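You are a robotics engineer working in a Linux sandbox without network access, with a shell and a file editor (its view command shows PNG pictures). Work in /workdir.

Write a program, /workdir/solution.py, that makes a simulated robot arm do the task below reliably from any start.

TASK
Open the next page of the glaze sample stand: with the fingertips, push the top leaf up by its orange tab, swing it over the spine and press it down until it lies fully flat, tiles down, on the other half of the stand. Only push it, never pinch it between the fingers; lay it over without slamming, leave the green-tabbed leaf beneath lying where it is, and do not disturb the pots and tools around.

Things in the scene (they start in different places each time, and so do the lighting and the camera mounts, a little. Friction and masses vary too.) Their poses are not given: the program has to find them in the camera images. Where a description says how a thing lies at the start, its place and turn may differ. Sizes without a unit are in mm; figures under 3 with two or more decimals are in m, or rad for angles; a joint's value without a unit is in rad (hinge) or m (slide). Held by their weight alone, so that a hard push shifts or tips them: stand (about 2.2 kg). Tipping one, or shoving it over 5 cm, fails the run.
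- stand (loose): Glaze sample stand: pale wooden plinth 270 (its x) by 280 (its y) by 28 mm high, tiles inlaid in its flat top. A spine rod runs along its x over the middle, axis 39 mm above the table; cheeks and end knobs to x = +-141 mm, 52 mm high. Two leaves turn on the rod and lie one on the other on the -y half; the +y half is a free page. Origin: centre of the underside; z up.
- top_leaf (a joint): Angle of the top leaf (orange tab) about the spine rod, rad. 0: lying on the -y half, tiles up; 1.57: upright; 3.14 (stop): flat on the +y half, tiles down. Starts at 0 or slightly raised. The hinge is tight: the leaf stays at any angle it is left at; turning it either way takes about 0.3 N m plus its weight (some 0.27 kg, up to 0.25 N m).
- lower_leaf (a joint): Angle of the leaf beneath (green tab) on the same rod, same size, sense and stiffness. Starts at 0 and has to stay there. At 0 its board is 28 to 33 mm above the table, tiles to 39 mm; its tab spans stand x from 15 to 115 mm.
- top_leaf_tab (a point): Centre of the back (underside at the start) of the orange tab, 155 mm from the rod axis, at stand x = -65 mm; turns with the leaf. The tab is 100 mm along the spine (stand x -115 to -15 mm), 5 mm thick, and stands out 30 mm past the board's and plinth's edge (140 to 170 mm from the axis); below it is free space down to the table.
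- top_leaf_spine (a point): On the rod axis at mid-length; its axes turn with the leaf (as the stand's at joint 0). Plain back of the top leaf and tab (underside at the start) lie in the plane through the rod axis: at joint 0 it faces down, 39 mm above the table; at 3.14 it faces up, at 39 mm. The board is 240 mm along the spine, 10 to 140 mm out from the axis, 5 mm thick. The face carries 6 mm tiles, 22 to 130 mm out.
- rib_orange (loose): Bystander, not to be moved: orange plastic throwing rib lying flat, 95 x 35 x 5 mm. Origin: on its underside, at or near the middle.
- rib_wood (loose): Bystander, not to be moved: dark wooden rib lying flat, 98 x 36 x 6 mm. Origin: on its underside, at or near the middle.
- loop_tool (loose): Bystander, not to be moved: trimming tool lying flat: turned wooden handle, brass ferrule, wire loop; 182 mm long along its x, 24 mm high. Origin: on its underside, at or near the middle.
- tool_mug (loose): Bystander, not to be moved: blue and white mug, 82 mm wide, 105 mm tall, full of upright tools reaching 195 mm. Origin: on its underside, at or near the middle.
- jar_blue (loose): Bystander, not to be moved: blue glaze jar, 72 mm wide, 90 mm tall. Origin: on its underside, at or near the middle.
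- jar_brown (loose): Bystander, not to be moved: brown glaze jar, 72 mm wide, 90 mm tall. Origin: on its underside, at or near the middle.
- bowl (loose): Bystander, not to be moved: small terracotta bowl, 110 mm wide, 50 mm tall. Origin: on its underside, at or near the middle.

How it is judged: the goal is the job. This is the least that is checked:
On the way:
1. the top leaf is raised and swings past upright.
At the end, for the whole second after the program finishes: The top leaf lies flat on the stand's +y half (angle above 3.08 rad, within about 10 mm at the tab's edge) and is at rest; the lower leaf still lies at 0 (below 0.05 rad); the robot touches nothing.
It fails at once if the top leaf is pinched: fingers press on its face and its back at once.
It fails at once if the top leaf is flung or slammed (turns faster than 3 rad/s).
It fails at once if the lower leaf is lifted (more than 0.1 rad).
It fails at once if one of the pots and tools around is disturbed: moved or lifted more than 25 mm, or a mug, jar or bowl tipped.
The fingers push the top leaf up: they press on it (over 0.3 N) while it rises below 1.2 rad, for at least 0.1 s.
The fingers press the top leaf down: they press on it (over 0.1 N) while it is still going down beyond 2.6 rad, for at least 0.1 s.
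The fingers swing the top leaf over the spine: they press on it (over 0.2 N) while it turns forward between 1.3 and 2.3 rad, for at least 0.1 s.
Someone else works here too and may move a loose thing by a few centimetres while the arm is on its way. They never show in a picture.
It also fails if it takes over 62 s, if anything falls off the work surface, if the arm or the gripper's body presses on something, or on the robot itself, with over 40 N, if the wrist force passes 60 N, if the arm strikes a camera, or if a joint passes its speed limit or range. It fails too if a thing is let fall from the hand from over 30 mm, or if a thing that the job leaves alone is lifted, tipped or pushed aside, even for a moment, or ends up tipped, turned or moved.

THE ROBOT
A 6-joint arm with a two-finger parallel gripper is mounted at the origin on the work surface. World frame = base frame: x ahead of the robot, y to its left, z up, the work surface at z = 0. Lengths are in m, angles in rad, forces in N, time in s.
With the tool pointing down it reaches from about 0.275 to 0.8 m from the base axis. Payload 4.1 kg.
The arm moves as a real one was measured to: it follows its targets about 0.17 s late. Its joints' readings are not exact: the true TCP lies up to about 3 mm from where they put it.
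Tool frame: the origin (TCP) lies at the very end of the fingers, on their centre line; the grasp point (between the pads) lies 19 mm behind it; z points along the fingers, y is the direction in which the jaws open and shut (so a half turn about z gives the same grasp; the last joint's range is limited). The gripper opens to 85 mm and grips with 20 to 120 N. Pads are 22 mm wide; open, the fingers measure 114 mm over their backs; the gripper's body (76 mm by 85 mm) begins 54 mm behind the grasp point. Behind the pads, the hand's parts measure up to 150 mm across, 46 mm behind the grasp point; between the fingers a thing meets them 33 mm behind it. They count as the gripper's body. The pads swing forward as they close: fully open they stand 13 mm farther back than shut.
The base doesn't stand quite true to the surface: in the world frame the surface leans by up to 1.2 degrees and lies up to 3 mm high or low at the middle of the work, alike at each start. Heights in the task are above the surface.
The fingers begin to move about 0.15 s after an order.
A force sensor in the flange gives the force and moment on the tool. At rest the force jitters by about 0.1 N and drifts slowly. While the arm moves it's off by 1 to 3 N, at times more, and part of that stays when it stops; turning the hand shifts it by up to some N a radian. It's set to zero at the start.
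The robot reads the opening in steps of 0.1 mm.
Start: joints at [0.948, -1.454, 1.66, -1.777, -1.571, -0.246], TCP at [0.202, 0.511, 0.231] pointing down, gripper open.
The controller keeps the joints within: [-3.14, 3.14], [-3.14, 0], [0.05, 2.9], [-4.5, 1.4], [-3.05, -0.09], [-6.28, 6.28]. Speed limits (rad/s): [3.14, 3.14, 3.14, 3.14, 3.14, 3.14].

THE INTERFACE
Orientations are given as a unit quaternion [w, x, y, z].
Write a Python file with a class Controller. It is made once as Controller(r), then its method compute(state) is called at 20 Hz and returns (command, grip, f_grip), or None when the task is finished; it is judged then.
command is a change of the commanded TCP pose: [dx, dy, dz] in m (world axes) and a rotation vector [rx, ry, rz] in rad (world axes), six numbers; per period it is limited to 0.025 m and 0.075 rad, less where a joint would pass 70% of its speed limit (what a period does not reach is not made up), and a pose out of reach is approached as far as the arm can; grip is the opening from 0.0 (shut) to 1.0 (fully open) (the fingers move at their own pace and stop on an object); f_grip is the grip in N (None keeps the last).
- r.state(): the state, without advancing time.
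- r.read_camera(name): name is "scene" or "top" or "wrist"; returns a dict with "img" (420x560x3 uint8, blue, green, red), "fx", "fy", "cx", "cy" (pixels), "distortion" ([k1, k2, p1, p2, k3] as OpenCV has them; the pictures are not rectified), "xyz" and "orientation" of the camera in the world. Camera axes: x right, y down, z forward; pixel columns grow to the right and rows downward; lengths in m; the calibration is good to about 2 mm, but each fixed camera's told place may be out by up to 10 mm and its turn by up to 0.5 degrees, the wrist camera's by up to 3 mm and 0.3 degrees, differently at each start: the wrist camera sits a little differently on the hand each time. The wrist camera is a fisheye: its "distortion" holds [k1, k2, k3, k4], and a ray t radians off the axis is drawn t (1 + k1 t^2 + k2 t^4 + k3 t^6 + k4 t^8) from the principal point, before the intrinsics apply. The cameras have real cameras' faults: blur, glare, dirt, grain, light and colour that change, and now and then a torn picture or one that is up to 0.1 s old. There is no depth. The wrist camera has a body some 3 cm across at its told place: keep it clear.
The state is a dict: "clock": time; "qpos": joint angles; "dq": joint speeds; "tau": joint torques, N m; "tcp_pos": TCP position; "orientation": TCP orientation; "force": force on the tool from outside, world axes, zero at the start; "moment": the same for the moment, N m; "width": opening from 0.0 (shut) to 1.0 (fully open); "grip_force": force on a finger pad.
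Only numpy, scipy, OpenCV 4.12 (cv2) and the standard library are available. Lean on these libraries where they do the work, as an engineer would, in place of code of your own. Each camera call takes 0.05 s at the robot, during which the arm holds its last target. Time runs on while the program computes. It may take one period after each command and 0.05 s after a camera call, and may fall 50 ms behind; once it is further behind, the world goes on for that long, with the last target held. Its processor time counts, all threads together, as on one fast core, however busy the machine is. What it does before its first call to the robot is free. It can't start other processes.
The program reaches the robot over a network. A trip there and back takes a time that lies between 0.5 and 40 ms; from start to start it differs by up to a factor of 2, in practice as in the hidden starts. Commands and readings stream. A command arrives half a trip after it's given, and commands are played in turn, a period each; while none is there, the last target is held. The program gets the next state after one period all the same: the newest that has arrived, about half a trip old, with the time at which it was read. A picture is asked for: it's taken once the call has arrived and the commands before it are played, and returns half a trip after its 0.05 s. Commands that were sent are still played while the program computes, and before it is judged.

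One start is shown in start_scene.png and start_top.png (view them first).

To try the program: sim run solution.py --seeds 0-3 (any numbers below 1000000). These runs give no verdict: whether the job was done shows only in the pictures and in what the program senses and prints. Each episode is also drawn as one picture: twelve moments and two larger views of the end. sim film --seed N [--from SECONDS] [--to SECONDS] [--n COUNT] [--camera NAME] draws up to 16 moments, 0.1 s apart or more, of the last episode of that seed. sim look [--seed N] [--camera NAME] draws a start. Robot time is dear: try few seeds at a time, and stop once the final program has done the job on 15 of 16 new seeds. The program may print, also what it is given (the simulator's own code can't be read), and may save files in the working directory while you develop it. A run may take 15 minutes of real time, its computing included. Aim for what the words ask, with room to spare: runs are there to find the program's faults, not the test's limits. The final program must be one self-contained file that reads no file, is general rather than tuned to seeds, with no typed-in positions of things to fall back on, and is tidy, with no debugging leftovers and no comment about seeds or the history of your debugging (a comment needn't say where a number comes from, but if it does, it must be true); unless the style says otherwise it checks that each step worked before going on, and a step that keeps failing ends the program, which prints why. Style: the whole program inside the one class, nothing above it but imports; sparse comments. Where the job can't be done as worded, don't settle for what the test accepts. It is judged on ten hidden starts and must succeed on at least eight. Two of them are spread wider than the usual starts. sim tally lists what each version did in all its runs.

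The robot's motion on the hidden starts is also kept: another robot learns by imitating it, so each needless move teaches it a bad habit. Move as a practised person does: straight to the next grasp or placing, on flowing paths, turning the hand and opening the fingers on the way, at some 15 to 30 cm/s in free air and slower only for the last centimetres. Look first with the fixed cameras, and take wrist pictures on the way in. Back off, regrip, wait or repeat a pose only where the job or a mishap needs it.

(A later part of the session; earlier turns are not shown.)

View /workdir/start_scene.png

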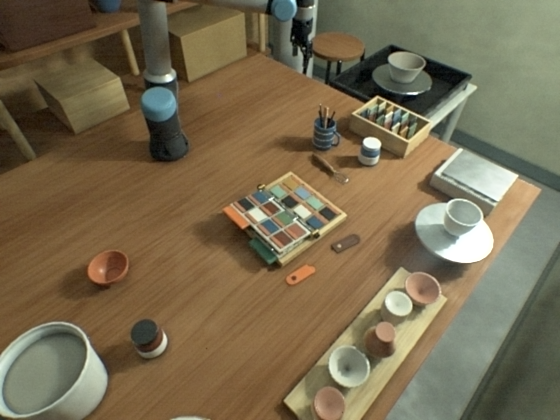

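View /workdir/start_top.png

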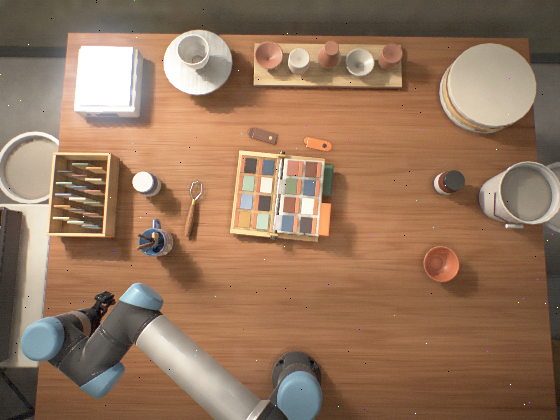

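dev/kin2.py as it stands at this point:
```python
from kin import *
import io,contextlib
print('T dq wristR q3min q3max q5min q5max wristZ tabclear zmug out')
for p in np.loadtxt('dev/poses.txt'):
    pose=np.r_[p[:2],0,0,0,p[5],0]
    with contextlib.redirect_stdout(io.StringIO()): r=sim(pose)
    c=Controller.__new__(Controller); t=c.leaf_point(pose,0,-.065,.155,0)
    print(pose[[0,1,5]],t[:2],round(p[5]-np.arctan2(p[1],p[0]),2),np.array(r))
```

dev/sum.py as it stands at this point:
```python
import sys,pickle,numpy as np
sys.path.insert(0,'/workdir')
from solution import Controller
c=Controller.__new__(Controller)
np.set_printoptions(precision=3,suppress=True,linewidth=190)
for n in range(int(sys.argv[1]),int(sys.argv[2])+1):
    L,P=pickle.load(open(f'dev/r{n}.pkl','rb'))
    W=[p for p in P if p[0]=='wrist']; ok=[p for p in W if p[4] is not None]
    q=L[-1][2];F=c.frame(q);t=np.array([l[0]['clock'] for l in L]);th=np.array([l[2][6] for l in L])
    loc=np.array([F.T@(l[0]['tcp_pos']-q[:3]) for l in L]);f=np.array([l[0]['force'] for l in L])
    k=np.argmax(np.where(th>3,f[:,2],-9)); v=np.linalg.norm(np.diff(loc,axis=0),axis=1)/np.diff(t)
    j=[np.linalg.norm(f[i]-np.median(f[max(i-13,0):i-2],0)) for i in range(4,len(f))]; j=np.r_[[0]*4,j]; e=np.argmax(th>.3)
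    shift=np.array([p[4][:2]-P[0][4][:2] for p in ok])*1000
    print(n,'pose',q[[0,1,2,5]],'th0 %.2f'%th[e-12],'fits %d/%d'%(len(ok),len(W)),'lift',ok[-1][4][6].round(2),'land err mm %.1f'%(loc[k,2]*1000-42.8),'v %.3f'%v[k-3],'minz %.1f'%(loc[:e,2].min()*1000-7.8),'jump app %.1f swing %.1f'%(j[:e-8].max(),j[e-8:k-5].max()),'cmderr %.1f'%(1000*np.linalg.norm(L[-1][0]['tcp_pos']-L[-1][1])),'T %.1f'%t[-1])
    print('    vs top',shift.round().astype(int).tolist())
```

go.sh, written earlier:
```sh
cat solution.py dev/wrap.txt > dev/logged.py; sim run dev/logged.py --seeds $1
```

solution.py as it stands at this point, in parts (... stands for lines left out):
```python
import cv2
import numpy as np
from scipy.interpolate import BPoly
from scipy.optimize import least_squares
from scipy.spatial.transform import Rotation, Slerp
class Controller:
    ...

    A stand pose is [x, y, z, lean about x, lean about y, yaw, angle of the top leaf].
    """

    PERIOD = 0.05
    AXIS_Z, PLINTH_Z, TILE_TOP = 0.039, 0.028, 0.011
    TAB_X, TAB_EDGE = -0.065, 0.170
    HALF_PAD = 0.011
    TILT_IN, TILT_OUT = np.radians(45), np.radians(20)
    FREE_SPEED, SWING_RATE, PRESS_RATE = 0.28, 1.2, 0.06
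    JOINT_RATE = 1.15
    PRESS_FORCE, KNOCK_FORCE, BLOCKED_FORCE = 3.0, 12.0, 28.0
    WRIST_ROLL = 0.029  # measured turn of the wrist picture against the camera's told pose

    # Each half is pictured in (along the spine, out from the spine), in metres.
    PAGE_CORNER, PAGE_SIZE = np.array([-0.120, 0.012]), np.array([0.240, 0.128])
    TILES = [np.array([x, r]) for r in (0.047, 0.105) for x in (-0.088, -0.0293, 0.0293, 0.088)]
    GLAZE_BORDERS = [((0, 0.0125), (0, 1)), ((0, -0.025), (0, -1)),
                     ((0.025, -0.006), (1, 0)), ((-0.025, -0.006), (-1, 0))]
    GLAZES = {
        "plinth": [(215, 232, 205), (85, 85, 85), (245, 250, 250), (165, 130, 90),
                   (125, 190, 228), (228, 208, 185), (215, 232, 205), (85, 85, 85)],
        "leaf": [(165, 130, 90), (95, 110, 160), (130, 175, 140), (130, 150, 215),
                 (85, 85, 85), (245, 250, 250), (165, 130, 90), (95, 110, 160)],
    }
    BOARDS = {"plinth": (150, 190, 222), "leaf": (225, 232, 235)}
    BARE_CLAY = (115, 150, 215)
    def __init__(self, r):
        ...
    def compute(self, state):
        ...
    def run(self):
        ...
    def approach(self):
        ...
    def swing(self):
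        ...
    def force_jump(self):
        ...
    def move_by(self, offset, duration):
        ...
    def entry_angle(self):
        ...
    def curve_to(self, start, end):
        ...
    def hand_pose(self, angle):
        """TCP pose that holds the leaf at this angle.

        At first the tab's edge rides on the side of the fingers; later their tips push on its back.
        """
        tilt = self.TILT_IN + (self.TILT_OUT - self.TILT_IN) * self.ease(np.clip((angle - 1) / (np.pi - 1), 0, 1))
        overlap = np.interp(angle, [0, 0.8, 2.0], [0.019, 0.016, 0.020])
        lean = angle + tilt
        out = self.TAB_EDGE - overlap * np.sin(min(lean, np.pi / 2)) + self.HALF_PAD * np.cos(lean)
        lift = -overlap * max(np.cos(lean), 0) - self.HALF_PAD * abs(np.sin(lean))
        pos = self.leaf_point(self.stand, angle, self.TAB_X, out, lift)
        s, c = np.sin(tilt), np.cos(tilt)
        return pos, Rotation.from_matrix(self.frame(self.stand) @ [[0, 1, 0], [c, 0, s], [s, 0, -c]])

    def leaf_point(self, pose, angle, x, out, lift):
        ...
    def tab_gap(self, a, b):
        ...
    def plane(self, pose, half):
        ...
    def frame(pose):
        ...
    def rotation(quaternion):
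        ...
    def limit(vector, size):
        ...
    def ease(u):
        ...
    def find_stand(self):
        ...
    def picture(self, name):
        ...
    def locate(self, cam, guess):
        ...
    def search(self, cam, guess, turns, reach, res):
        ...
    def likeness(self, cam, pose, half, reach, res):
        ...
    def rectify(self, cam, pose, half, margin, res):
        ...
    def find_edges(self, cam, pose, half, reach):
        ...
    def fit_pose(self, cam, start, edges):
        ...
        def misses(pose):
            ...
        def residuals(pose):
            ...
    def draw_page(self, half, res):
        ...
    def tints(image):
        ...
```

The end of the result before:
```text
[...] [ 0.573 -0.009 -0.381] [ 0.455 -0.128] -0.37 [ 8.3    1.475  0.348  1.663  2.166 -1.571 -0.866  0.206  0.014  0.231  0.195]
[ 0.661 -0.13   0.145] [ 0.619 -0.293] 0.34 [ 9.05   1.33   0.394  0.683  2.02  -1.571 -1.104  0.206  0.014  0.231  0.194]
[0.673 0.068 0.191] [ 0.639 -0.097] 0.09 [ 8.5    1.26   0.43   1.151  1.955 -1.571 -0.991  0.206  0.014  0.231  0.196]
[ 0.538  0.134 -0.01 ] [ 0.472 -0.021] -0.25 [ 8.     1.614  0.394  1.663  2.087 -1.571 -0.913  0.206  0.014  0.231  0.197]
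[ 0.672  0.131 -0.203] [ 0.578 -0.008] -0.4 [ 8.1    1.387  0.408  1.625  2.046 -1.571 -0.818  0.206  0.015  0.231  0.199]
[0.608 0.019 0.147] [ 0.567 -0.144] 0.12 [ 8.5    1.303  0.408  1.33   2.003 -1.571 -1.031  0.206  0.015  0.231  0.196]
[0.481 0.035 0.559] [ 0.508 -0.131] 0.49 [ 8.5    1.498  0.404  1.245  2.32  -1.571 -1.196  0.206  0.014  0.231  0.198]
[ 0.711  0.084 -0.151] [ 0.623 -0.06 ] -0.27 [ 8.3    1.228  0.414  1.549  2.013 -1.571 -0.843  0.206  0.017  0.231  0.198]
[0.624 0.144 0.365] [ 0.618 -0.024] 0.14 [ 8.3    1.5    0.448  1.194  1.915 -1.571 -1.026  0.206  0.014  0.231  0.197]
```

```bash
cd /workdir; python3 - <<'E'
s=open('solution.py').read()
def rep(a,b):
    global s
    assert s.count(a)==1,a
    s=s.replace(a,b)
rep('''        return pos, Rotation.from_matrix(self.frame(self.stand) @ [[0, 1, 0], [c, 0, s], [s, 0, -c]])
''','''        square = Rotation.from_matrix(self.frame(self.stand) @ [[0, 1, 0], [c, 0, s], [s, 0, -c]])
        slant = self.slant()
        return pos - square.apply([0, 0, self.HALF_TIP * np.sin(slant)]), square * Rotation.from_euler("x", -slant)

    def slant(self):
        """Sideways slant of the hand that draws the wrist in when the tab is at the edge of reach."""
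        wrist = self.leaf_point(self.stand, 0, self.TAB_X, self.TAB_EDGE + self.WRIST_OUT, 0)
        return np.clip(5 * (np.hypot(*wrist[:2]) - self.EASY_REACH), 0, 0.4)
''')
rep("    HALF_PAD = 0.011\n","    HALF_PAD, HALF_TIP = 0.011, 0.0075\n    WRIST_OUT, EASY_REACH = 0.185, 0.80\n")
open('solution.py','w').write(s)
E
python3 dev/kin2.py | awk 'NR==1 || /0.786|0.329\]|0.543\]|0.145\]|0.466\]|0.681\]/'; sh dev/go.sh 73; python3 dev/sum.py 12 12; sim film --seed 73 --from 3.6 --to 6.6 --n 12 --camera wrist
```

```text
T dq wristR q3min q3max q5min q5max wristZ tabclear zmug out
[ 0.526 -0.12   0.543] [ 0.551 -0.287] 0.77 [ 8.95   1.328  0.404  0.643  2.163 -1.571 -1.246  0.206  0.016  0.231  0.195]
[0.538 0.051 0.681] [ 0.585 -0.111] 0.59 [ 8.5    1.463  0.445  0.904  2.172 -1.571 -1.208  0.206  0.015  0.231  0.197]
[ 0.638 -0.077  0.329] [ 0.627 -0.245] 0.45 [ 8.9    1.307  0.407  0.722  1.996 -1.571 -1.111  0.206  0.015  0.231  0.195]
[0.636 0.01  0.786] [ 0.7   -0.145] 0.77 [ 8.8    1.718  0.437  0.387  2.144 -1.571 -1.019  0.193  0.013  0.231  0.196]
[0.642 0.054 0.466] [ 0.654 -0.113] 0.38 [ 8.6    1.303  0.444  0.743  1.914 -1.571 -1.136  0.206  0.014  0.231  0.195]
[ 0.661 -0.13   0.145] [ 0.619 -0.293] 0.34 [ 9.05   1.269  0.39   0.775  2.032 -1.571 -1.062  0.206  0.014  0.231  0.194]
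seed 73: ran (11.2 s, 0.14 s of it while the program computed)
  peaks (forces smoothed over 0.04 s; joint_speed as a share of its limit): {'wrist_N': 12.26, 'joint_speed': 0.39}
  printed:
    Done: the leaf is pressed flat.
    log 12
seed 73 drawn, picture: /workdir/pics/film_16_73.png
1 run
12 pose [ 0.614  0.04  -0.     0.801] th0 0.07 fits 7/8 lift 0.3 land err mm -0.2 v 0.007 minz 14.3 jump app 2.8 swing 6.7 cmderr 1.3 T 9.9
    vs top [[-1, 3], [-1, 3], [-1, 3], [1, 1], [-1, 2], [-1, 3], [-2, 3]]
picture: /workdir/pics/part_1_73.png
```

View /workdir/pics/film_16_73.png

View /workdir/pics/part_1_73.png

```bash
cd /workdir; cat solution.py
```

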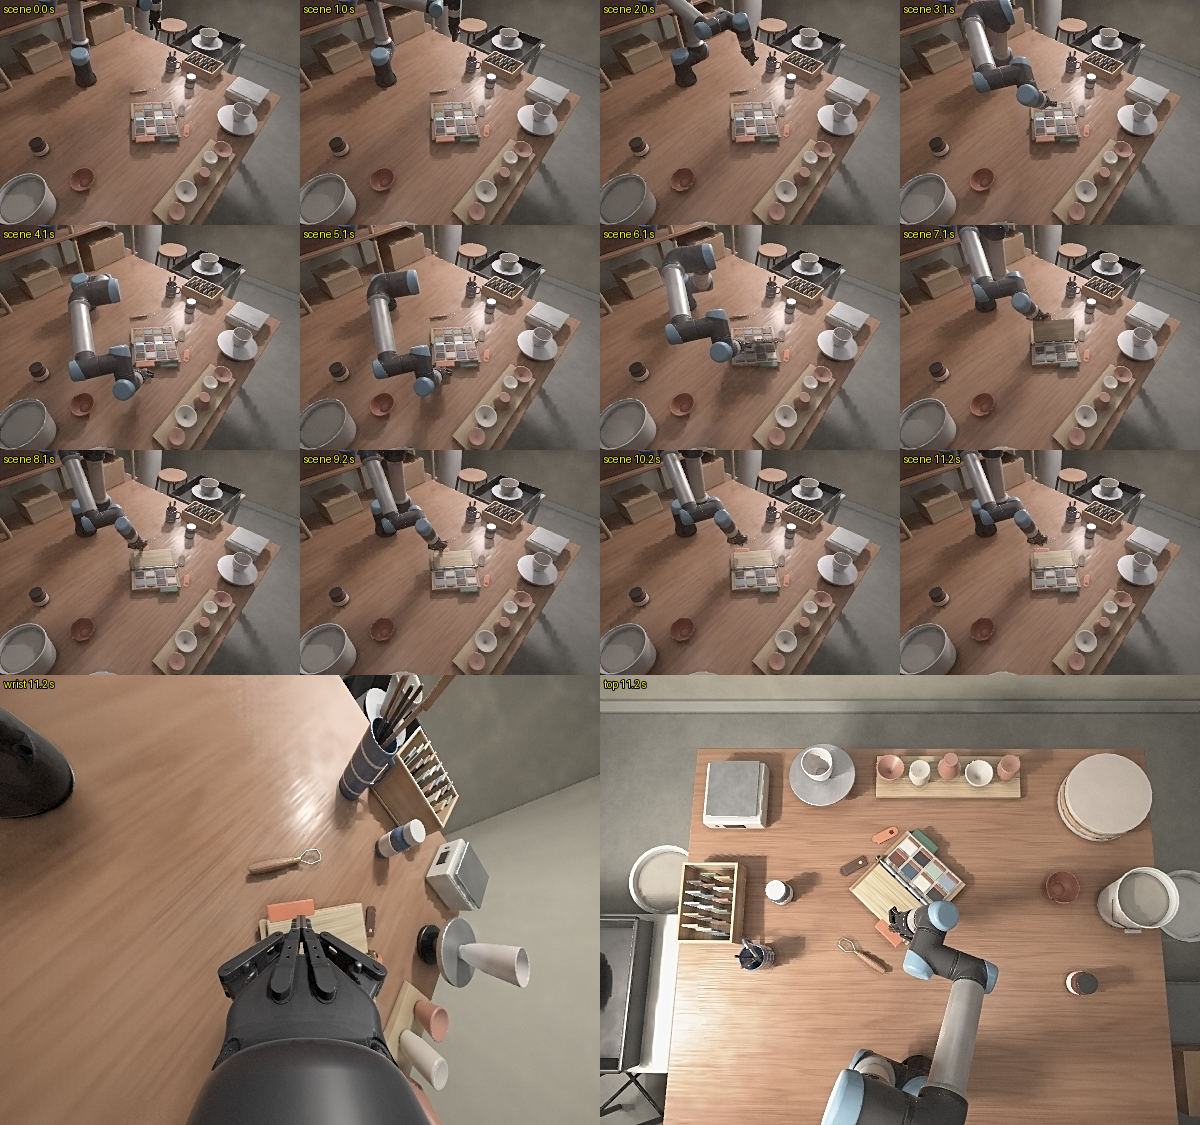

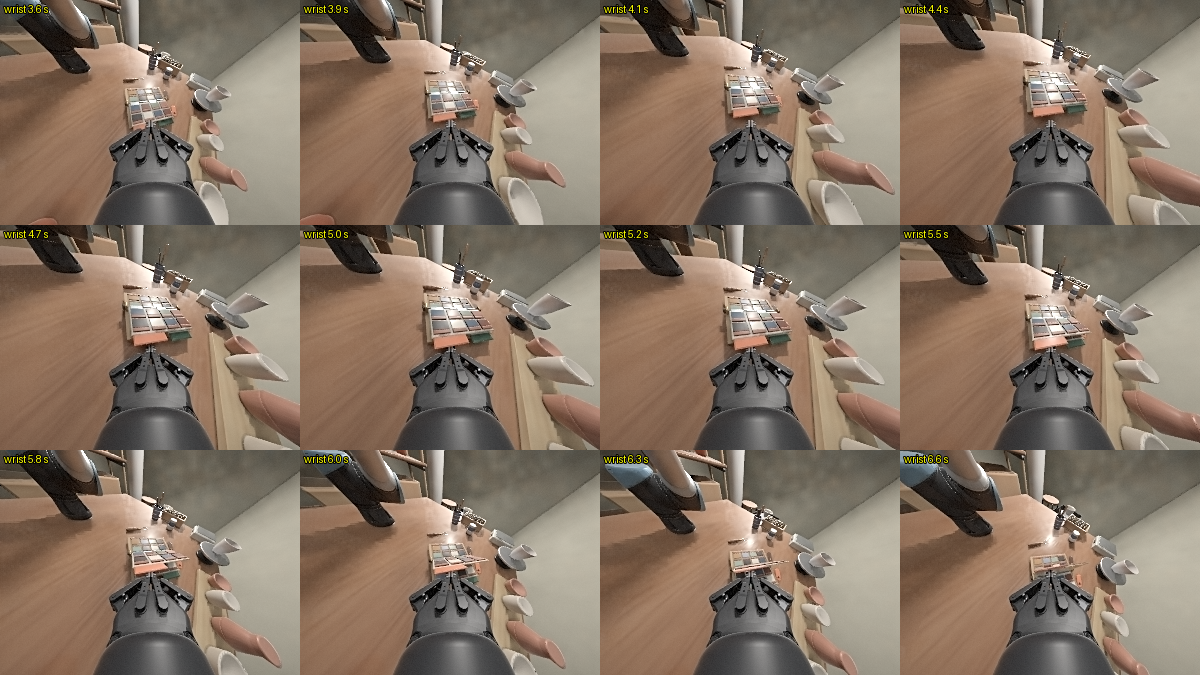

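```text
import cv2
import numpy as np
from scipy.interpolate import BPoly
from scipy.optimize import least_squares
from scipy.spatial.transform import Rotation, Slerp


class Controller:
    """Turns the top leaf with the shut fingertips: scoop under the tab, swing over, press flat.

    A stand pose is [x, y, z, lean about x, lean about y, yaw, angle of the top leaf].
    """

    PERIOD = 0.05
    AXIS_Z, PLINTH_Z, TILE_TOP = 0.039, 0.028, 0.011
    TAB_X, TAB_EDGE = -0.065, 0.170
    HALF_PAD, HALF_TIP = 0.011, 0.0075
    WRIST_OUT, EASY_REACH = 0.185, 0.80
    TILT_IN, TILT_OUT = np.radians(45), np.radians(20)
    FREE_SPEED, SWING_RATE, PRESS_RATE = 0.28, 1.2, 0.06
    JOINT_RATE = 1.15
    PRESS_FORCE, KNOCK_FORCE, BLOCKED_FORCE = 3.0, 12.0, 28.0
    WRIST_ROLL = 0.029  # measured turn of the wrist picture against the camera's told pose

    # Each half is pictured in (along the spine, out from the spine), in metres.
    PAGE_CORNER, PAGE_SIZE = np.array([-0.120, 0.012]), np.array([0.240, 0.128])
    TILES = [np.array([x, r]) for r in (0.047, 0.105) for x in (-0.088, -0.0293, 0.0293, 0.088)]
    GLAZE_BORDERS = [((0, 0.0125), (0, 1)), ((0, -0.025), (0, -1)),
                     ((0.025, -0.006), (1, 0)), ((-0.025, -0.006), (-1, 0))]
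    GLAZES = {
        "plinth": [(215, 232, 205), (85, 85, 85), (245, 250, 250), (165, 130, 90),
                   (125, 190, 228), (228, 208, 185), (215, 232, 205), (85, 85, 85)],
        "leaf": [(165, 130, 90), (95, 110, 160), (130, 175, 140), (130, 150, 215),
                 (85, 85, 85), (245, 250, 250), (165, 130, 90), (95, 110, 160)],
    }
    BOARDS = {"plinth": (150, 190, 222), "leaf": (225, 232, 235)}
    BARE_CLAY = (115, 150, 215)

    def __init__(self, r):
        cv2.setNumThreads(1)
        self.pages = {(half, res): self.draw_page(half, res)
                      for half in self.GLAZES for res in (0.004, 0.008)}
        self.r = r
        self.state = r.state()
        self.pos = np.array(self.state["tcp_pos"])
        self.rot = self.rotation(self.state["orientation"])
        self.forces = [np.zeros(3)] * 14
        self.stand = None
        self.job = self.run()

    def compute(self, state):
        self.state = state
        self.forces = self.forces[-13:] + [np.array(state["force"])]
        target = next(self.job, None)
        if target is None:
            return None
        step = self.limit(target[0] - self.pos, 0.024)
        turn = self.limit((target[1] * self.rot.inv()).as_rotvec(), 0.07)
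        self.pos = self.pos + step
        self.rot = Rotation.from_rotvec(turn) * self.rot
        return np.r_[step, turn], 0.0, 20.0

    # ---- the job ----

    def run(self):
        for _ in range(3):
            if not self.find_stand():
                print("Stopped: the fixed cameras do not show the stand.")
                return
            fault = (yield from self.approach()) or (yield from self.swing())
            if not fault:
                yield from self.move_by([0, 0, 0.05], 0.6)
                print("Done: the leaf is pressed flat.")
                return
            print(f"Backing off: {fault}.")
            yield from self.move_by(self.rot.apply([0, 0, -0.09]), 0.9)
            self.pos, self.rot = np.array(self.state["tcp_pos"]), self.rotation(self.state["orientation"])
            if self.stand[6] > 0.7:
                print("Stopped: the leaf is too far over to start again.")
                return
        print("Stopped: three tries at the tab failed.")

    def approach(self):
        """One curve over the stand and in under the tab, corrected by wrist pictures on the way."""
        start, start_rot = self.pos, self.rot
        grid = np.linspace(0, 1, 200)
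        fits, goal, seen = [], self.stand, -np.inf
        u = speed = waited = 0.0
        tick = 0
        while u < 1:
            if np.linalg.norm(self.force_jump()) > self.KNOCK_FORCE:
                return "the hand met something on its way to the tab"
            self.stand = self.stand + 0.3 * (goal - self.stand)
            end, end_rot = self.hand_pose(self.entry_angle())
            curve = self.curve_to(start, end)
            length = np.r_[0, np.linalg.norm(np.diff(curve(grid), axis=0), axis=1).cumsum()]
            gone = np.interp(u, grid, length)
            left = length[-1] - gone

            # A picture holds the arm for a moment; longer steps on either side of it keep the pace even.
            dt = self.PERIOD
            if 0.015 < left < 0.42:
                tick += 1
                dt *= 1.45 if tick % 5 in (1, 2) else 1
                fit = self.locate(self.picture("wrist"), goal) if tick % 5 == 2 else None
                if fit is not None:
                    fits, seen = fits[-2:] + [fit], self.state["clock"]
                    goal = np.median(fits, axis=0) if len(fits) == 3 else fit

            hurried = np.abs(self.state["dq"]).max() > self.JOINT_RATE
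            speed = min(speed + (-0.2 if hurried else 0.6) * dt, self.FREE_SPEED, 0.03 + 2 * left)
            agree = [self.tab_gap(self.stand, fit) < 0.006 for fit in fits]
            fresh = self.state["clock"] - seen < 0.8 or waited > 1
            if left > 0.04 and not (sum(agree) > 1 and agree[-1] and fresh):
                speed = min(speed, 3 * max(left - 0.06, 0))
                waited += dt * (left < 0.07)
                if waited > 3:
                    return "the wrist camera gives no steady view of the stand"
            gone += max(speed, 0) * dt
            u = np.interp(gone, length, grid)
            turned = self.ease(min(gone / (0.94 * length[-1]), 1))
            yield curve(u), Slerp([0, 1], Rotation.concatenate([start_rot, end_rot]))(turned)
        if np.linalg.norm(self.state["tcp_pos"] - self.pos) > 0.018:
            return "the hand did not get under the tab"
        return None

    def swing(self):
        """Carry the leaf round its rod, then creep until the wrist feels it lie on the plinth."""
        rest, angle = self.stand[6], self.entry_angle()
        rate, looks = 0.0, [rest + 0.42, rest + 0.62]
        while angle < np.pi + 0.06:
            if angle > np.pi - 0.05 and self.force_jump()[2] > self.PRESS_FORCE:
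                return None
            if np.linalg.norm(self.state["force"]) > self.BLOCKED_FORCE:
                return "the leaf is blocked"
            dt = self.PERIOD
            if looks and angle > looks[0]:
                dt *= 1.6
                fit = self.locate(self.picture("wrist"), np.r_[self.stand[:6], angle - 0.18])
                if fit is not None and fit[6] < rest + 0.08:
                    self.stand = fit
                    return "the leaf did not rise with the fingers"
                looks = looks[1:] if fit is None else []
            to_go = max(np.pi - 0.025 - angle, 0)
            rate = min(rate + 1.6 * dt, self.SWING_RATE, self.PRESS_RATE + min(4 * to_go, np.sqrt(3 * to_go)))
            angle += rate * dt
            self.stand[6] = max(rest, angle)
            yield self.hand_pose(angle)
        return "the leaf was not felt to land"

    def force_jump(self):
        """The wrist force above its recent level, which drifts as the hand turns."""
        return self.forces[-1] - np.median(self.forces[-14:-3], axis=0)

    def move_by(self, offset, duration):
        """Starts from where the hand really is, which at once relieves any push."""
        start, steps = np.array(self.state["tcp_pos"]), round(duration / self.PERIOD)
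        for i in range(1, steps + 5):
            yield start + np.multiply(offset, self.ease(min(i / steps, 1))), self.rot

    # ---- geometry ----

    def entry_angle(self):
        return max(self.stand[6] - 0.06, -0.025)

    def curve_to(self, start, end):
        """Stays high past the pots, bows away from the arm's base and hooks in from outside the tab."""
        out = -self.frame(self.stand)[:, 1]
        above = np.r_[(end + 0.09 * out)[:2], start[2]]
        near, far = (start + share * (above - start) + [0, 0, 0.015] for share in (0.3, 0.6))
        far[:2] *= max(1, min(np.hypot(*start[:2]), 0.6) / np.hypot(*far[:2]))
        knots = [start, near, far, above, end + 0.085 * out + [0, 0, 0.01], end]
        return BPoly(np.array(knots)[:, None], [0, 1])

    def hand_pose(self, angle):
        """TCP pose that holds the leaf at this angle.

        At first the tab's edge rides on the side of the fingers; later their tips push on its back.
        """
        tilt = self.TILT_IN + (self.TILT_OUT - self.TILT_IN) * self.ease(np.clip((angle - 1) / (np.pi - 1), 0, 1))
        overlap = np.interp(angle, [0, 0.8, 2.0], [0.019, 0.016, 0.020])
        lean = angle + tilt
        out = self.TAB_EDGE - overlap * np.sin(min(lean, np.pi / 2)) + self.HALF_PAD * np.cos(lean)
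        lift = -overlap * max(np.cos(lean), 0) - self.HALF_PAD * abs(np.sin(lean))
        pos = self.leaf_point(self.stand, angle, self.TAB_X, out, lift)
        s, c = np.sin(tilt), np.cos(tilt)
        square = Rotation.from_matrix(self.frame(self.stand) @ [[0, 1, 0], [c, 0, s], [s, 0, -c]])
        slant = self.slant()
        return pos - square.apply([0, 0, self.HALF_TIP * np.sin(slant)]), square * Rotation.from_euler("x", -slant)

    def slant(self):
        """Sideways slant of the hand that draws the wrist in when the tab is at the edge of reach."""
        wrist = self.leaf_point(self.stand, 0, self.TAB_X, self.TAB_EDGE + self.WRIST_OUT, 0)
        return np.clip(5 * (np.hypot(*wrist[:2]) - self.EASY_REACH), 0, 0.4)

    def leaf_point(self, pose, angle, x, out, lift):
        s, c = np.sin(angle), np.cos(angle)
        return pose[:3] + self.frame(pose) @ [x, lift * s - out * c, self.AXIS_Z + out * s + lift * c]

    def tab_gap(self, a, b):
        tabs = [self.leaf_point(pose, pose[6], self.TAB_X, self.TAB_EDGE, 0) for pose in (a, b)]
        return np.linalg.norm(tabs[0] - tabs[1])

    def plane(self, pose, half):
        """Matrix that takes (along, out, 1) on a half's tile faces to the world."""
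        s, c = np.sin(pose[6]), np.cos(pose[6])
        if half == "plinth":
            local = [[1, 0, 0], [0, 1, 0], [0, 0, self.PLINTH_Z]]
        else:
            local = [[1, 0, 0], [0, -c, self.TILE_TOP * s], [0, s, self.AXIS_Z + self.TILE_TOP * c]]
        return self.frame(pose) @ local + np.outer(pose[:3], [0, 0, 1])

    @staticmethod
    def frame(pose):
        return cv2.Rodrigues(np.r_[pose[3:5], 0])[0] @ cv2.Rodrigues(np.r_[0, 0, pose[5]])[0]

    @staticmethod
    def rotation(quaternion):
        return Rotation.from_quat(np.roll(quaternion, -1))

    @staticmethod
    def limit(vector, size):
        return vector * size / max(np.linalg.norm(vector), size)

    @staticmethod
    def ease(u):
        return u * u * (3 - 2 * u)

    # ---- vision ----

    def find_stand(self):
        """Search the fixed cameras' pictures; the slanted view tells best how far the leaf is raised."""
        for name in ("top", "scene") * 3:
            cam = self.picture(name)
            axis = cam["axes"][:, 2]
            in_view = np.r_[cam["xyz"] - axis * cam["xyz"][2] / axis[2], np.zeros(4)]
            guess = self.search(cam, in_view, np.radians(np.arange(-72, 73, 6)), 0.4, 0.008)
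            self.stand = self.locate(cam, guess)
            if self.stand is not None:
                slanted = self.locate(self.picture("scene"), self.stand) if name == "top" else None
                if slanted is not None:
                    self.stand[6] = slanted[6]
                return True
        return False

    def picture(self, name):
        cam = dict(self.r.read_camera(name))
        cam["xyz"] = np.array(cam["xyz"])
        cam["axes"] = self.rotation(cam["orientation"]).as_matrix()
        cam["lens"] = cv2.fisheye if name == "wrist" else cv2
        cam["K"] = np.array([[cam["fx"], 0, cam["cx"]], [0, cam["fy"], cam["cy"]], [0, 0, 1]])
        cam["img"] = cv2.cvtColor(cv2.medianBlur(cam["img"], 3), cv2.COLOR_BGR2BGRA)
        if name == "wrist":
            cam["axes"] = cam["axes"] @ Rotation.from_euler("z", self.WRIST_ROLL).as_matrix()
            # Alpha 0 marks the wedge of the picture that the shut gripper fills.
            wedge = np.array([[297, 228], [130, 335], [130, 420], [464, 420], [464, 335]])
            cv2.fillConvexPoly(cam["img"], wedge, (128, 128, 128, 0))
        return cam

    def locate(self, cam, guess):
        """The stand's pose from one picture, or None if the tiles do not bear it out."""
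        pose = self.search(cam, guess, (-0.12, -0.06, 0, 0.06, 0.12), 0.072, 0.004)
        if np.linalg.norm(pose[:3] - guess[:3]) < 0.007 and abs(pose[5] - guess[5]) < 0.07:
            pose = guess
        trials = [np.r_[pose[:6], angle] for angle in np.arange(0, 0.9, 0.06)]
        pose = max(trials, key=lambda trial: self.likeness(cam, trial, "leaf", 0, 0.004).max())
        for reach in (10, 6, 4):
            edges = self.find_edges(cam, pose, "plinth", reach) + self.find_edges(cam, pose, "leaf", reach)
            if len(edges) < 16:
                return None
            pose, misses = self.fit_pose(cam, pose, edges)
        halves = [edge[0] for edge, miss in zip(edges, misses) if abs(miss) < 0.0015]
        alike = max(self.likeness(cam, pose, half, 0, 0.004).max() for half in self.GLAZES)
        if len(halves) < max(16, 0.6 * len(edges)) or alike < 0.45:
            return None
        if halves.count("leaf") < 6:
            pose[6] = guess[6]
        return pose

    def search(self, cam, guess, turns, reach, res):
        best, found = -np.inf, None
        for turn in turns:
            pose = guess + [0, 0, 0, 0, 0, turn, 0]
            score = self.likeness(cam, pose, "plinth", reach, res) + self.likeness(cam, pose, "leaf", reach, res)[::-1]
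            _, peak, _, at = cv2.minMaxLoc(score)
            if peak > best:
                pose[:3] += self.frame(pose)[:, :2] @ (np.array(at) * res - reach)
                best, found = peak, pose
        return found

    def likeness(self, cam, pose, half, reach, res):
        view = self.rectify(cam, pose, half, reach, res)
        return cv2.matchTemplate(self.tints(view), self.pages[half, res], cv2.TM_CCOEFF_NORMED)

    def rectify(self, cam, pose, half, margin, res):
        x, y = self.PAGE_CORNER - margin + res / 2
        to_world = self.plane(pose, half) @ [[res, 0, x], [0, res, y], [0, 0, 1]]
        to_camera = cam["axes"].T @ (to_world - np.outer(cam["xyz"], [0, 0, 1]))
        size = np.round((self.PAGE_SIZE + 2 * margin) / res).astype(int)
        maps = cam["lens"].initUndistortRectifyMap(cam["K"], np.array(cam["distortion"]), np.linalg.inv(to_camera),
                                                   np.eye(3), size.tolist(), cv2.CV_32FC1)
        return cv2.remap(cam["img"], *maps, cv2.INTER_LINEAR)

    def find_edges(self, cam, pose, half, reach):
        """Borders of the glazed patches, sought within reach mm of where the pose puts them.

        Each is (half, its point on that half, normal of the plane through it and the camera).
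        """
        res, margin = 0.001, 0.012
        view = self.rectify(cam, pose, half, margin, res)
        plane = self.plane(pose, half)
        eye = np.linalg.lstsq(plane[:, :2], cam["xyz"] - plane[:, 2], rcond=None)[0]
        steps = np.arange(-reach - 3, reach + 1)
        edges = []
        for centre in self.TILES:
            for offset, outward in self.GLAZE_BORDERS:
                point, outward = centre + offset, np.array(outward)
                # A raised tile shows its flank, not its border, on the sides that face the camera.
                if half == "leaf" and outward[1] < 1 and (eye - point) @ outward > 0.02:
                    continue
                middle = (point - self.PAGE_CORNER + margin) / res - 0.5
                along = outward[::-1]
                to_view = np.c_[along, outward, middle - 12 * along + steps[0] * outward]
                strip = cv2.warpAffine(view, to_view, (25, len(steps)), flags=cv2.INTER_LINEAR | cv2.WARP_INVERSE_MAP)
                profile = strip.mean(axis=1)
                change = np.linalg.norm(profile[:, :3] - profile[:3, :3].mean(axis=0), axis=1)
                level = change.max() / 2
                i = np.argmax(change > level)
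                if profile[:, 3].min() < 250 or level < 12 or i < 3:
                    continue
                shift = np.interp(level, change[i - 1:i + 1], steps[i - 1:i + 1]) * res
                normal = np.cross(plane @ np.r_[point + shift * outward, 1] - cam["xyz"], plane[:, :2] @ along)
                edges.append((half, np.r_[point, 1], normal / np.linalg.norm(normal)))
        return edges

    def fit_pose(self, cam, start, edges):
        halves, points, normals = map(np.array, zip(*edges))
        on_leaf = (halves == "leaf")[:, None]

        def misses(pose):
            model = np.where(on_leaf, points @ self.plane(pose, "leaf").T, points @ self.plane(pose, "plinth").T)
            return np.sum((model - cam["xyz"]) * normals, axis=1)

        def residuals(pose):
            on_table = pose[2:5] / [0.004, 0.012, 0.012]
            return np.r_[np.arcsinh(misses(pose) / 0.0008), on_table, (pose[6] - start[6]) / 0.2]

        pose = least_squares(residuals, start, x_scale="jac", max_nfev=6, ftol=1e-2).x
        return pose, misses(pose)

    def draw_page(self, half, res):
        fine = 0.0005
        page = np.full((*np.round(self.PAGE_SIZE[::-1] / fine).astype(int), 3), self.BOARDS[half], np.uint8)
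        for centre, glaze in zip(self.TILES, self.GLAZES[half]):
            x, y = np.round((centre - 0.025 - self.PAGE_CORNER) / fine).astype(int)
            page[y:y + 100, x:x + 100] = self.BARE_CLAY
            page[y:y + 75, x:x + 100] = glaze
        page = cv2.GaussianBlur(page, None, 2)
        return self.tints(cv2.resize(page, None, fx=fine / res, fy=fine / res, interpolation=cv2.INTER_AREA))

    @staticmethod
    def tints(image):
        """Mostly hue and little brightness, because lamps glare white on the glaze."""
        mix = np.array([[0.12, 0.12, 0.12], [-1, 0, 1], [-0.7, 1.4, -0.7]])
        return cv2.transform(image[..., :3].astype(np.float32), mix)
```

```bash
cd /workdir; sim run solution.py --seeds 1000-1007 | tee dev/final1.txt
```

```text
seed 1000: ran (10.78 s, 0.13 s of it while the program computed)
  peaks (forces smoothed over 0.04 s; joint_speed as a share of its limit): {'wrist_N': 10.38, 'joint_speed': 0.33}
  printed:
    Done: the leaf is pressed flat.
seed 1001: ran (11.36 s, 0.13 s of it while the program computed)
  peaks (forces smoothed over 0.04 s; joint_speed as a share of its limit): {'wrist_N': 9.41, 'joint_speed': 0.36}
  printed:
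    Done: the leaf is pressed flat.
seed 1002: ran (11.16 s, 0.13 s of it while the program computed)
  peaks (forces smoothed over 0.04 s; joint_speed as a share of its limit): {'wrist_N': 13.57, 'joint_speed': 0.37}
  printed:
    Done: the leaf is pressed flat.
seed 1003: ran (10.13 s, 0.15 s of it while the program computed)
  peaks (forces smoothed over 0.04 s; joint_speed as a share of its limit): {'wrist_N': 8.9, 'joint_speed': 0.37}
  printed:
    Done: the leaf is pressed flat.
seed 1004: ran (10.48 s, 0.14 s of it while the program computed)
  peaks (forces smoothed over 0.04 s; joint_speed as a share of its limit): {'wrist_N': 14.75, 'joint_speed': 0.37}
  printed:
    Done: the leaf is pressed flat.
seed 1005: ran (10.34 s, 0.13 s of it while the program computed)
  peaks (forces smoothed over 0.04 s; joint_speed as a share of its limit): {'wrist_N': 11.84, 'joint_speed': 0.41}
  printed:
    Done: the leaf is pressed flat.
seed 1006: ran (10.23 s, 0.13 s of it while the program computed)
  peaks (forces smoothed over 0.04 s; joint_speed as a share of its limit): {'wrist_N': 16.47, 'joint_speed': 0.41}
  printed:
    Done: the leaf is pressed flat.
seed 1007: ran (10.29 s, 0.13 s of it while the program computed)
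  peaks (forces smoothed over 0.04 s; joint_speed as a share of its limit): {'wrist_N': 12.67, 'joint_speed': 0.39}
  printed:
    Done: the leaf is pressed flat.
seed 1000 drawn, picture: /workdir/pics/film_24_1000.png
seed 1001 drawn, picture: /workdir/pics/film_24_1001.png
seed 1002 drawn, picture: /workdir/pics/film_24_1002.png
seed 1003 drawn, picture: /workdir/pics/film_24_1003.png
seed 1004 drawn, picture: /workdir/pics/film_24_1004.png
seed 1005 drawn, picture: /workdir/pics/film_24_1005.png
seed 1006 drawn, picture: /workdir/pics/film_24_1006.png
seed 1007 drawn, picture: /workdir/pics/film_24_1007.png
8 run
```

```bash
cd /workdir; sim run solution.py --seeds 1008-1015 | tee dev/final2.txt | grep -v drawn
python3 - <<'E'
import cv2,numpy as np,re,subprocess
fs=re.findall(r'picture: (\S+)',open('dev/final1.txt').read()+open('dev/final2.txt').read())
T=[]
for f in fs:
    im=cv2.imread(f); a=im[40:210,20:290]; b=im[490:660,920:1190]; t=cv2.resize(im[760:1060,720:1120],(227,170))
    T.append(np.hstack([a,b,t]))
for k in (0,1):
    cv2.imwrite(f'dev/e{k}.png',cv2.resize(np.vstack([np.hstack(T[i:i+2]) for i in range(8*k,8*k+8,2)]),None,fx=1.3,fy=1.3,interpolation=cv2.INTER_CUBIC))
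E
sim tally
```

View /workdir/dev/e0.png

View /workdir/dev/e1.png

```text
seed 1008: ran (10.49 s, 0.13 s of it while the program computed)
  peaks (forces smoothed over 0.04 s; joint_speed as a share of its limit): {'wrist_N': 13.71, 'joint_speed': 0.37}
  printed:
    Done: the leaf is pressed flat.
seed 1009: ran (9.82 s, 0.13 s of it while the program computed)
  peaks (forces smoothed over 0.04 s; joint_speed as a share of its limit): {'wrist_N': 19.12, 'joint_speed': 0.4}
  printed:
    Done: the leaf is pressed flat.
seed 1010: ran (10.55 s, 0.15 s of it while the program computed)
  peaks (forces smoothed over 0.04 s; joint_speed as a share of its limit): {'wrist_N': 13.23, 'joint_speed': 0.39}
  printed:
    Done: the leaf is pressed flat.
seed 1011: ran (10.37 s, 0.14 s of it while the program computed)
  peaks (forces smoothed over 0.04 s; joint_speed as a share of its limit): {'wrist_N': 10.67, 'joint_speed': 0.38}
  printed:
    Done: the leaf is pressed flat.
seed 1012: ran (10.21 s, 0.15 s of it while the program computed)
  peaks (forces smoothed over 0.04 s; joint_speed as a share of its limit): {'wrist_N': 10.75, 'joint_speed': 0.4}
  printed:
    Done: the leaf is pressed flat.
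seed 1013: ran (10.49 s, 0.15 s of it while the program computed)
  peaks (forces smoothed over 0.04 s; joint_speed as a share of its limit): {'wrist_N': 13.62, 'joint_speed': 0.39}
  printed:
    Done: the leaf is pressed flat.
seed 1014: ran (10.5 s, 0.15 s of it while the program computed)
  peaks (forces smoothed over 0.04 s; joint_speed as a share of its limit): {'wrist_N': 12.08, 'joint_speed': 0.37}
  printed:
    Done: the leaf is pressed flat.
seed 1015: ran (10.52 s, 0.12 s of it while the program computed)
  peaks (forces smoothed over 0.04 s; joint_speed as a share of its limit): {'wrist_N': 12.24, 'joint_speed': 0.34}
  printed:
    Done: the leaf is pressed flat.
8 run
version 1, dev/grab.py: 2 runs, on seeds 0-1; peak wrist force 0 N, highest fall 0 mm, largest shift of a thing to be left alone 0 mm
version 2, dev/survey.py: 1 runs, on seeds 0; peak wrist force 2 N, highest fall 0 mm, largest shift of a thing to be left alone 0 mm
version 3, dev/logged.py: 1 runs, on seeds 0; peak wrist force 18 N, highest fall 0 mm, largest shift of a thing to be left alone 0 mm
version 4, dev/logged.py: 4 runs, on seeds 8-11; peak wrist force 20 N, highest fall 0 mm, largest shift of a thing to be left alone 0 mm
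version 5, dev/logged.py: 5 runs, on seeds 8,18-21; peak wrist force 28 N, highest fall 0 mm, largest shift of a thing to be left alone 0 mm
version 6, dev/inj1.py: 1 runs, on seeds 3; peak wrist force 13 N, highest fall 0 mm, largest shift of a thing to be left alone 0 mm
version 7, dev/inj2.py: 1 runs, on seeds 7; peak wrist force 13 N, highest fall 0 mm, largest shift of a thing to be left alone 0 mm
version 8, dev/logged.py: 1 runs, on seeds 73; peak wrist force 12 N, highest fall 0 mm, largest shift of a thing to be left alone 0 mm
version 9, solution.py as it stands: 16 runs, on seeds 1000-1015; peak wrist force 19 N, highest fall 0 mm, largest shift of a thing to be left alone 0 mm
```

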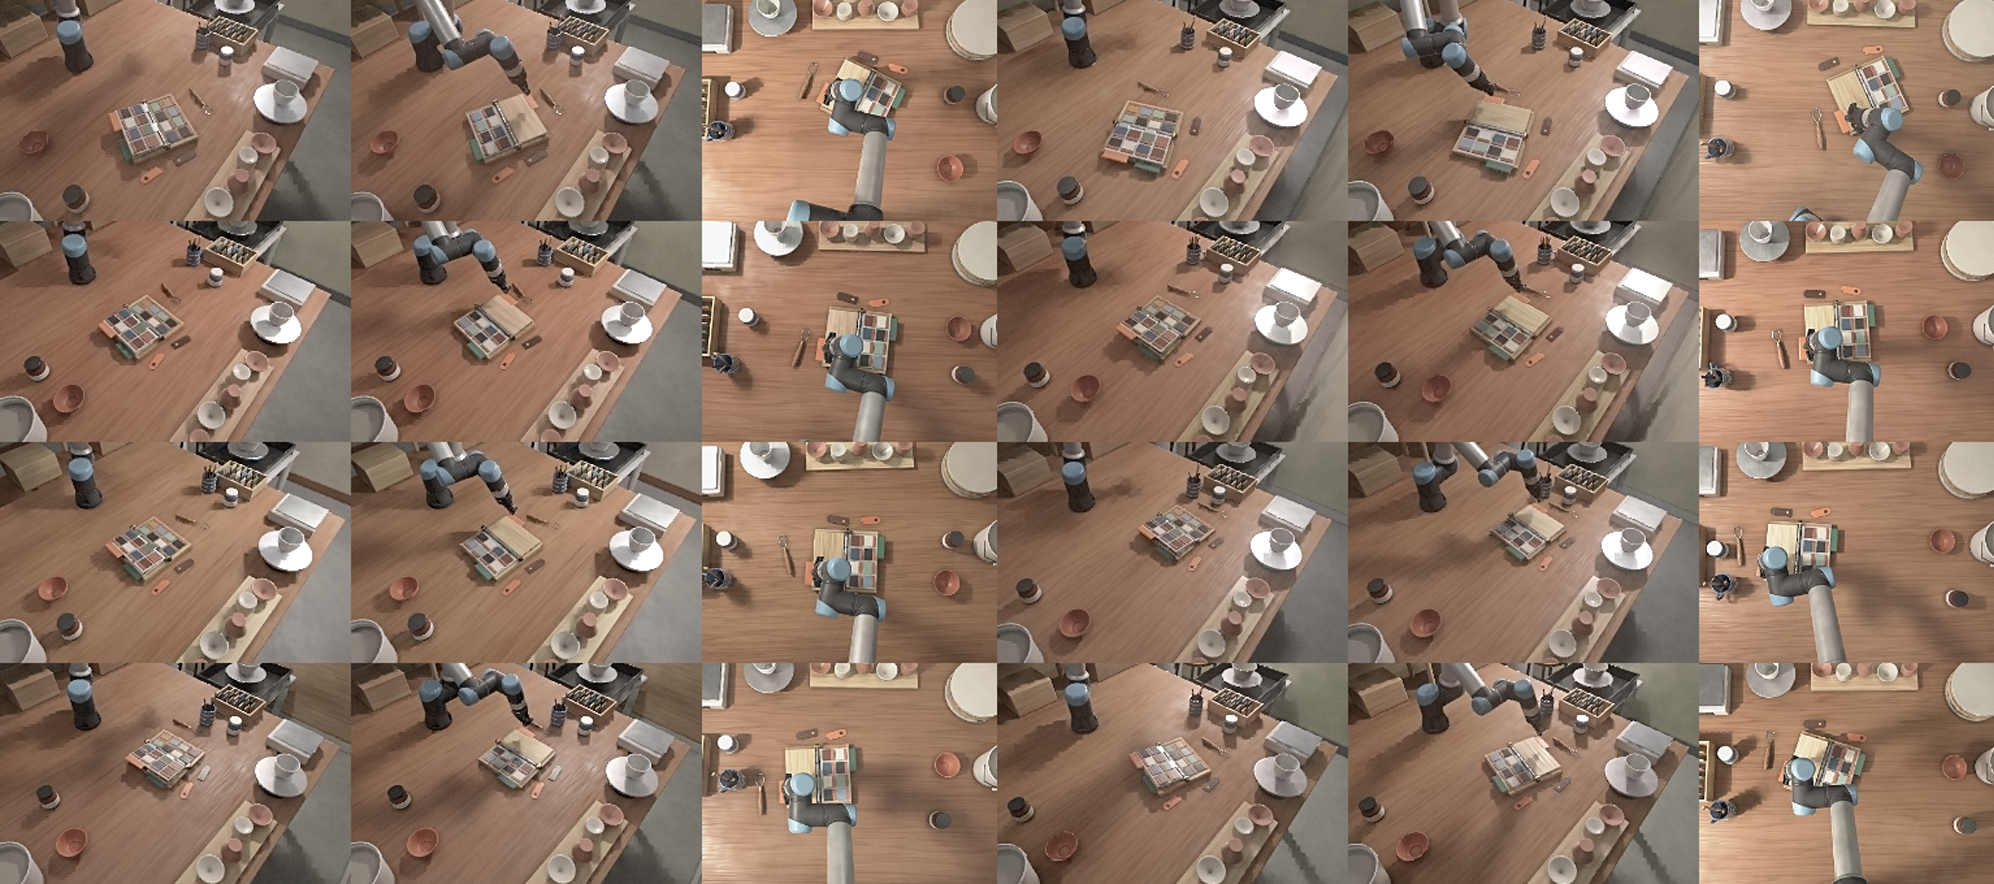

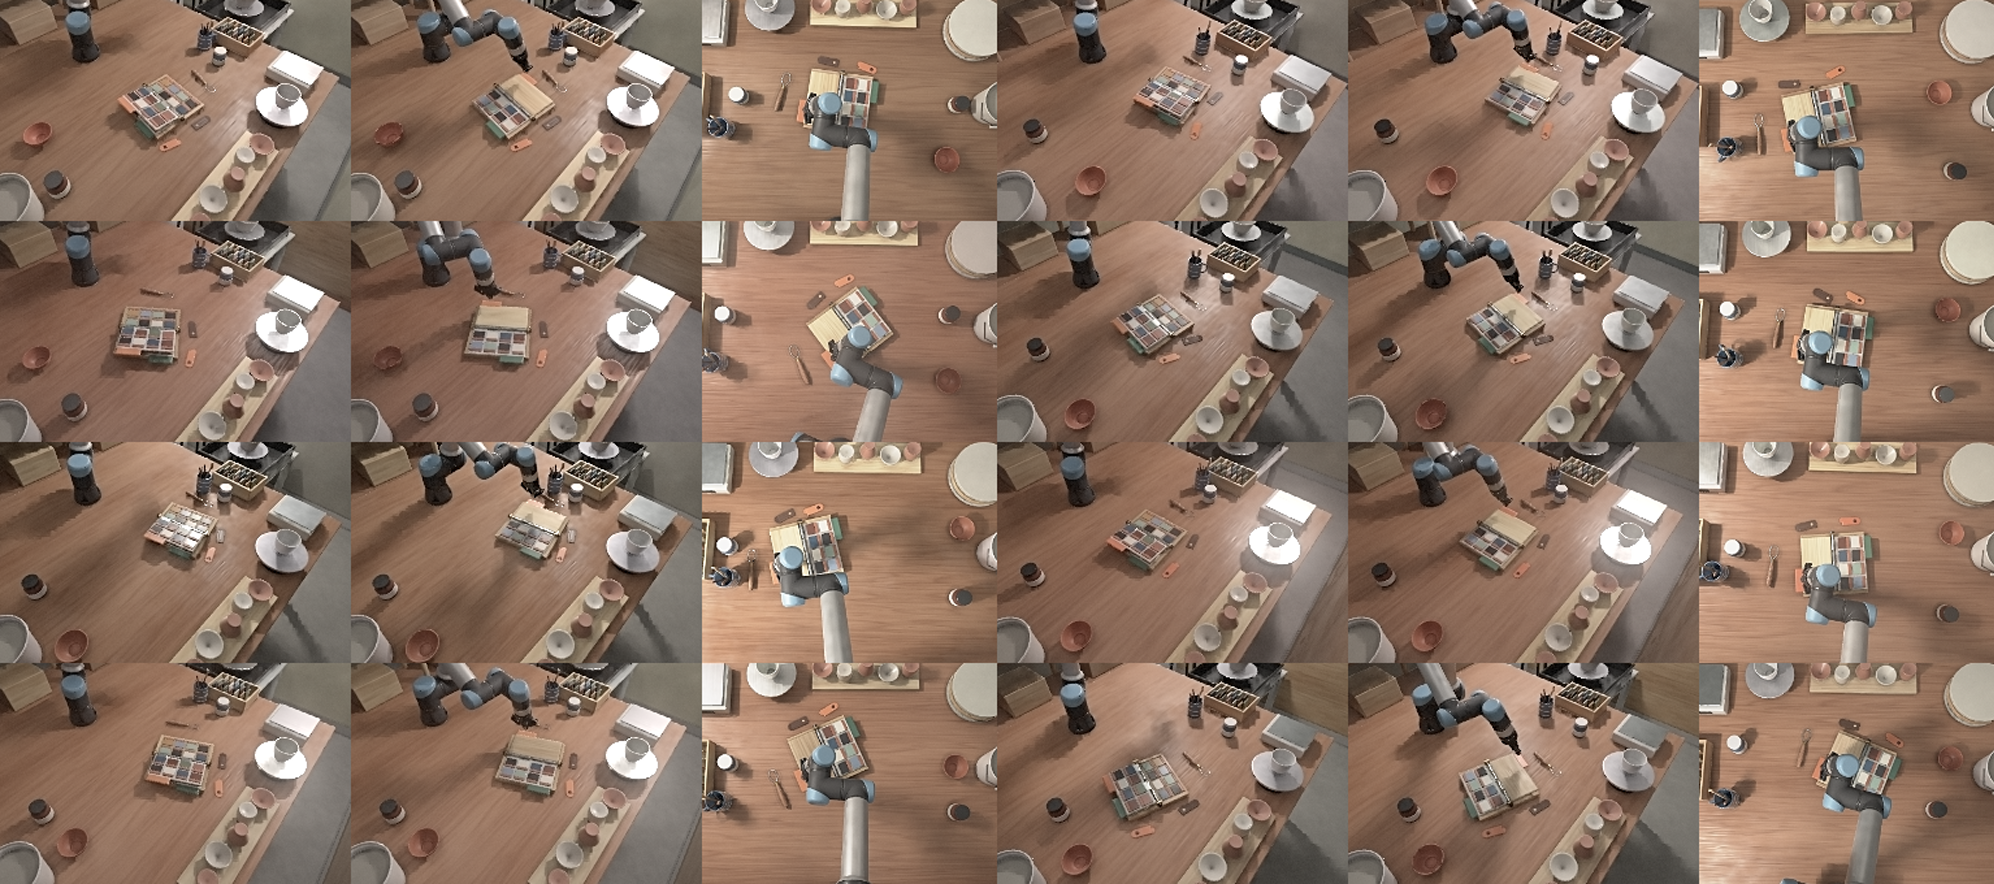

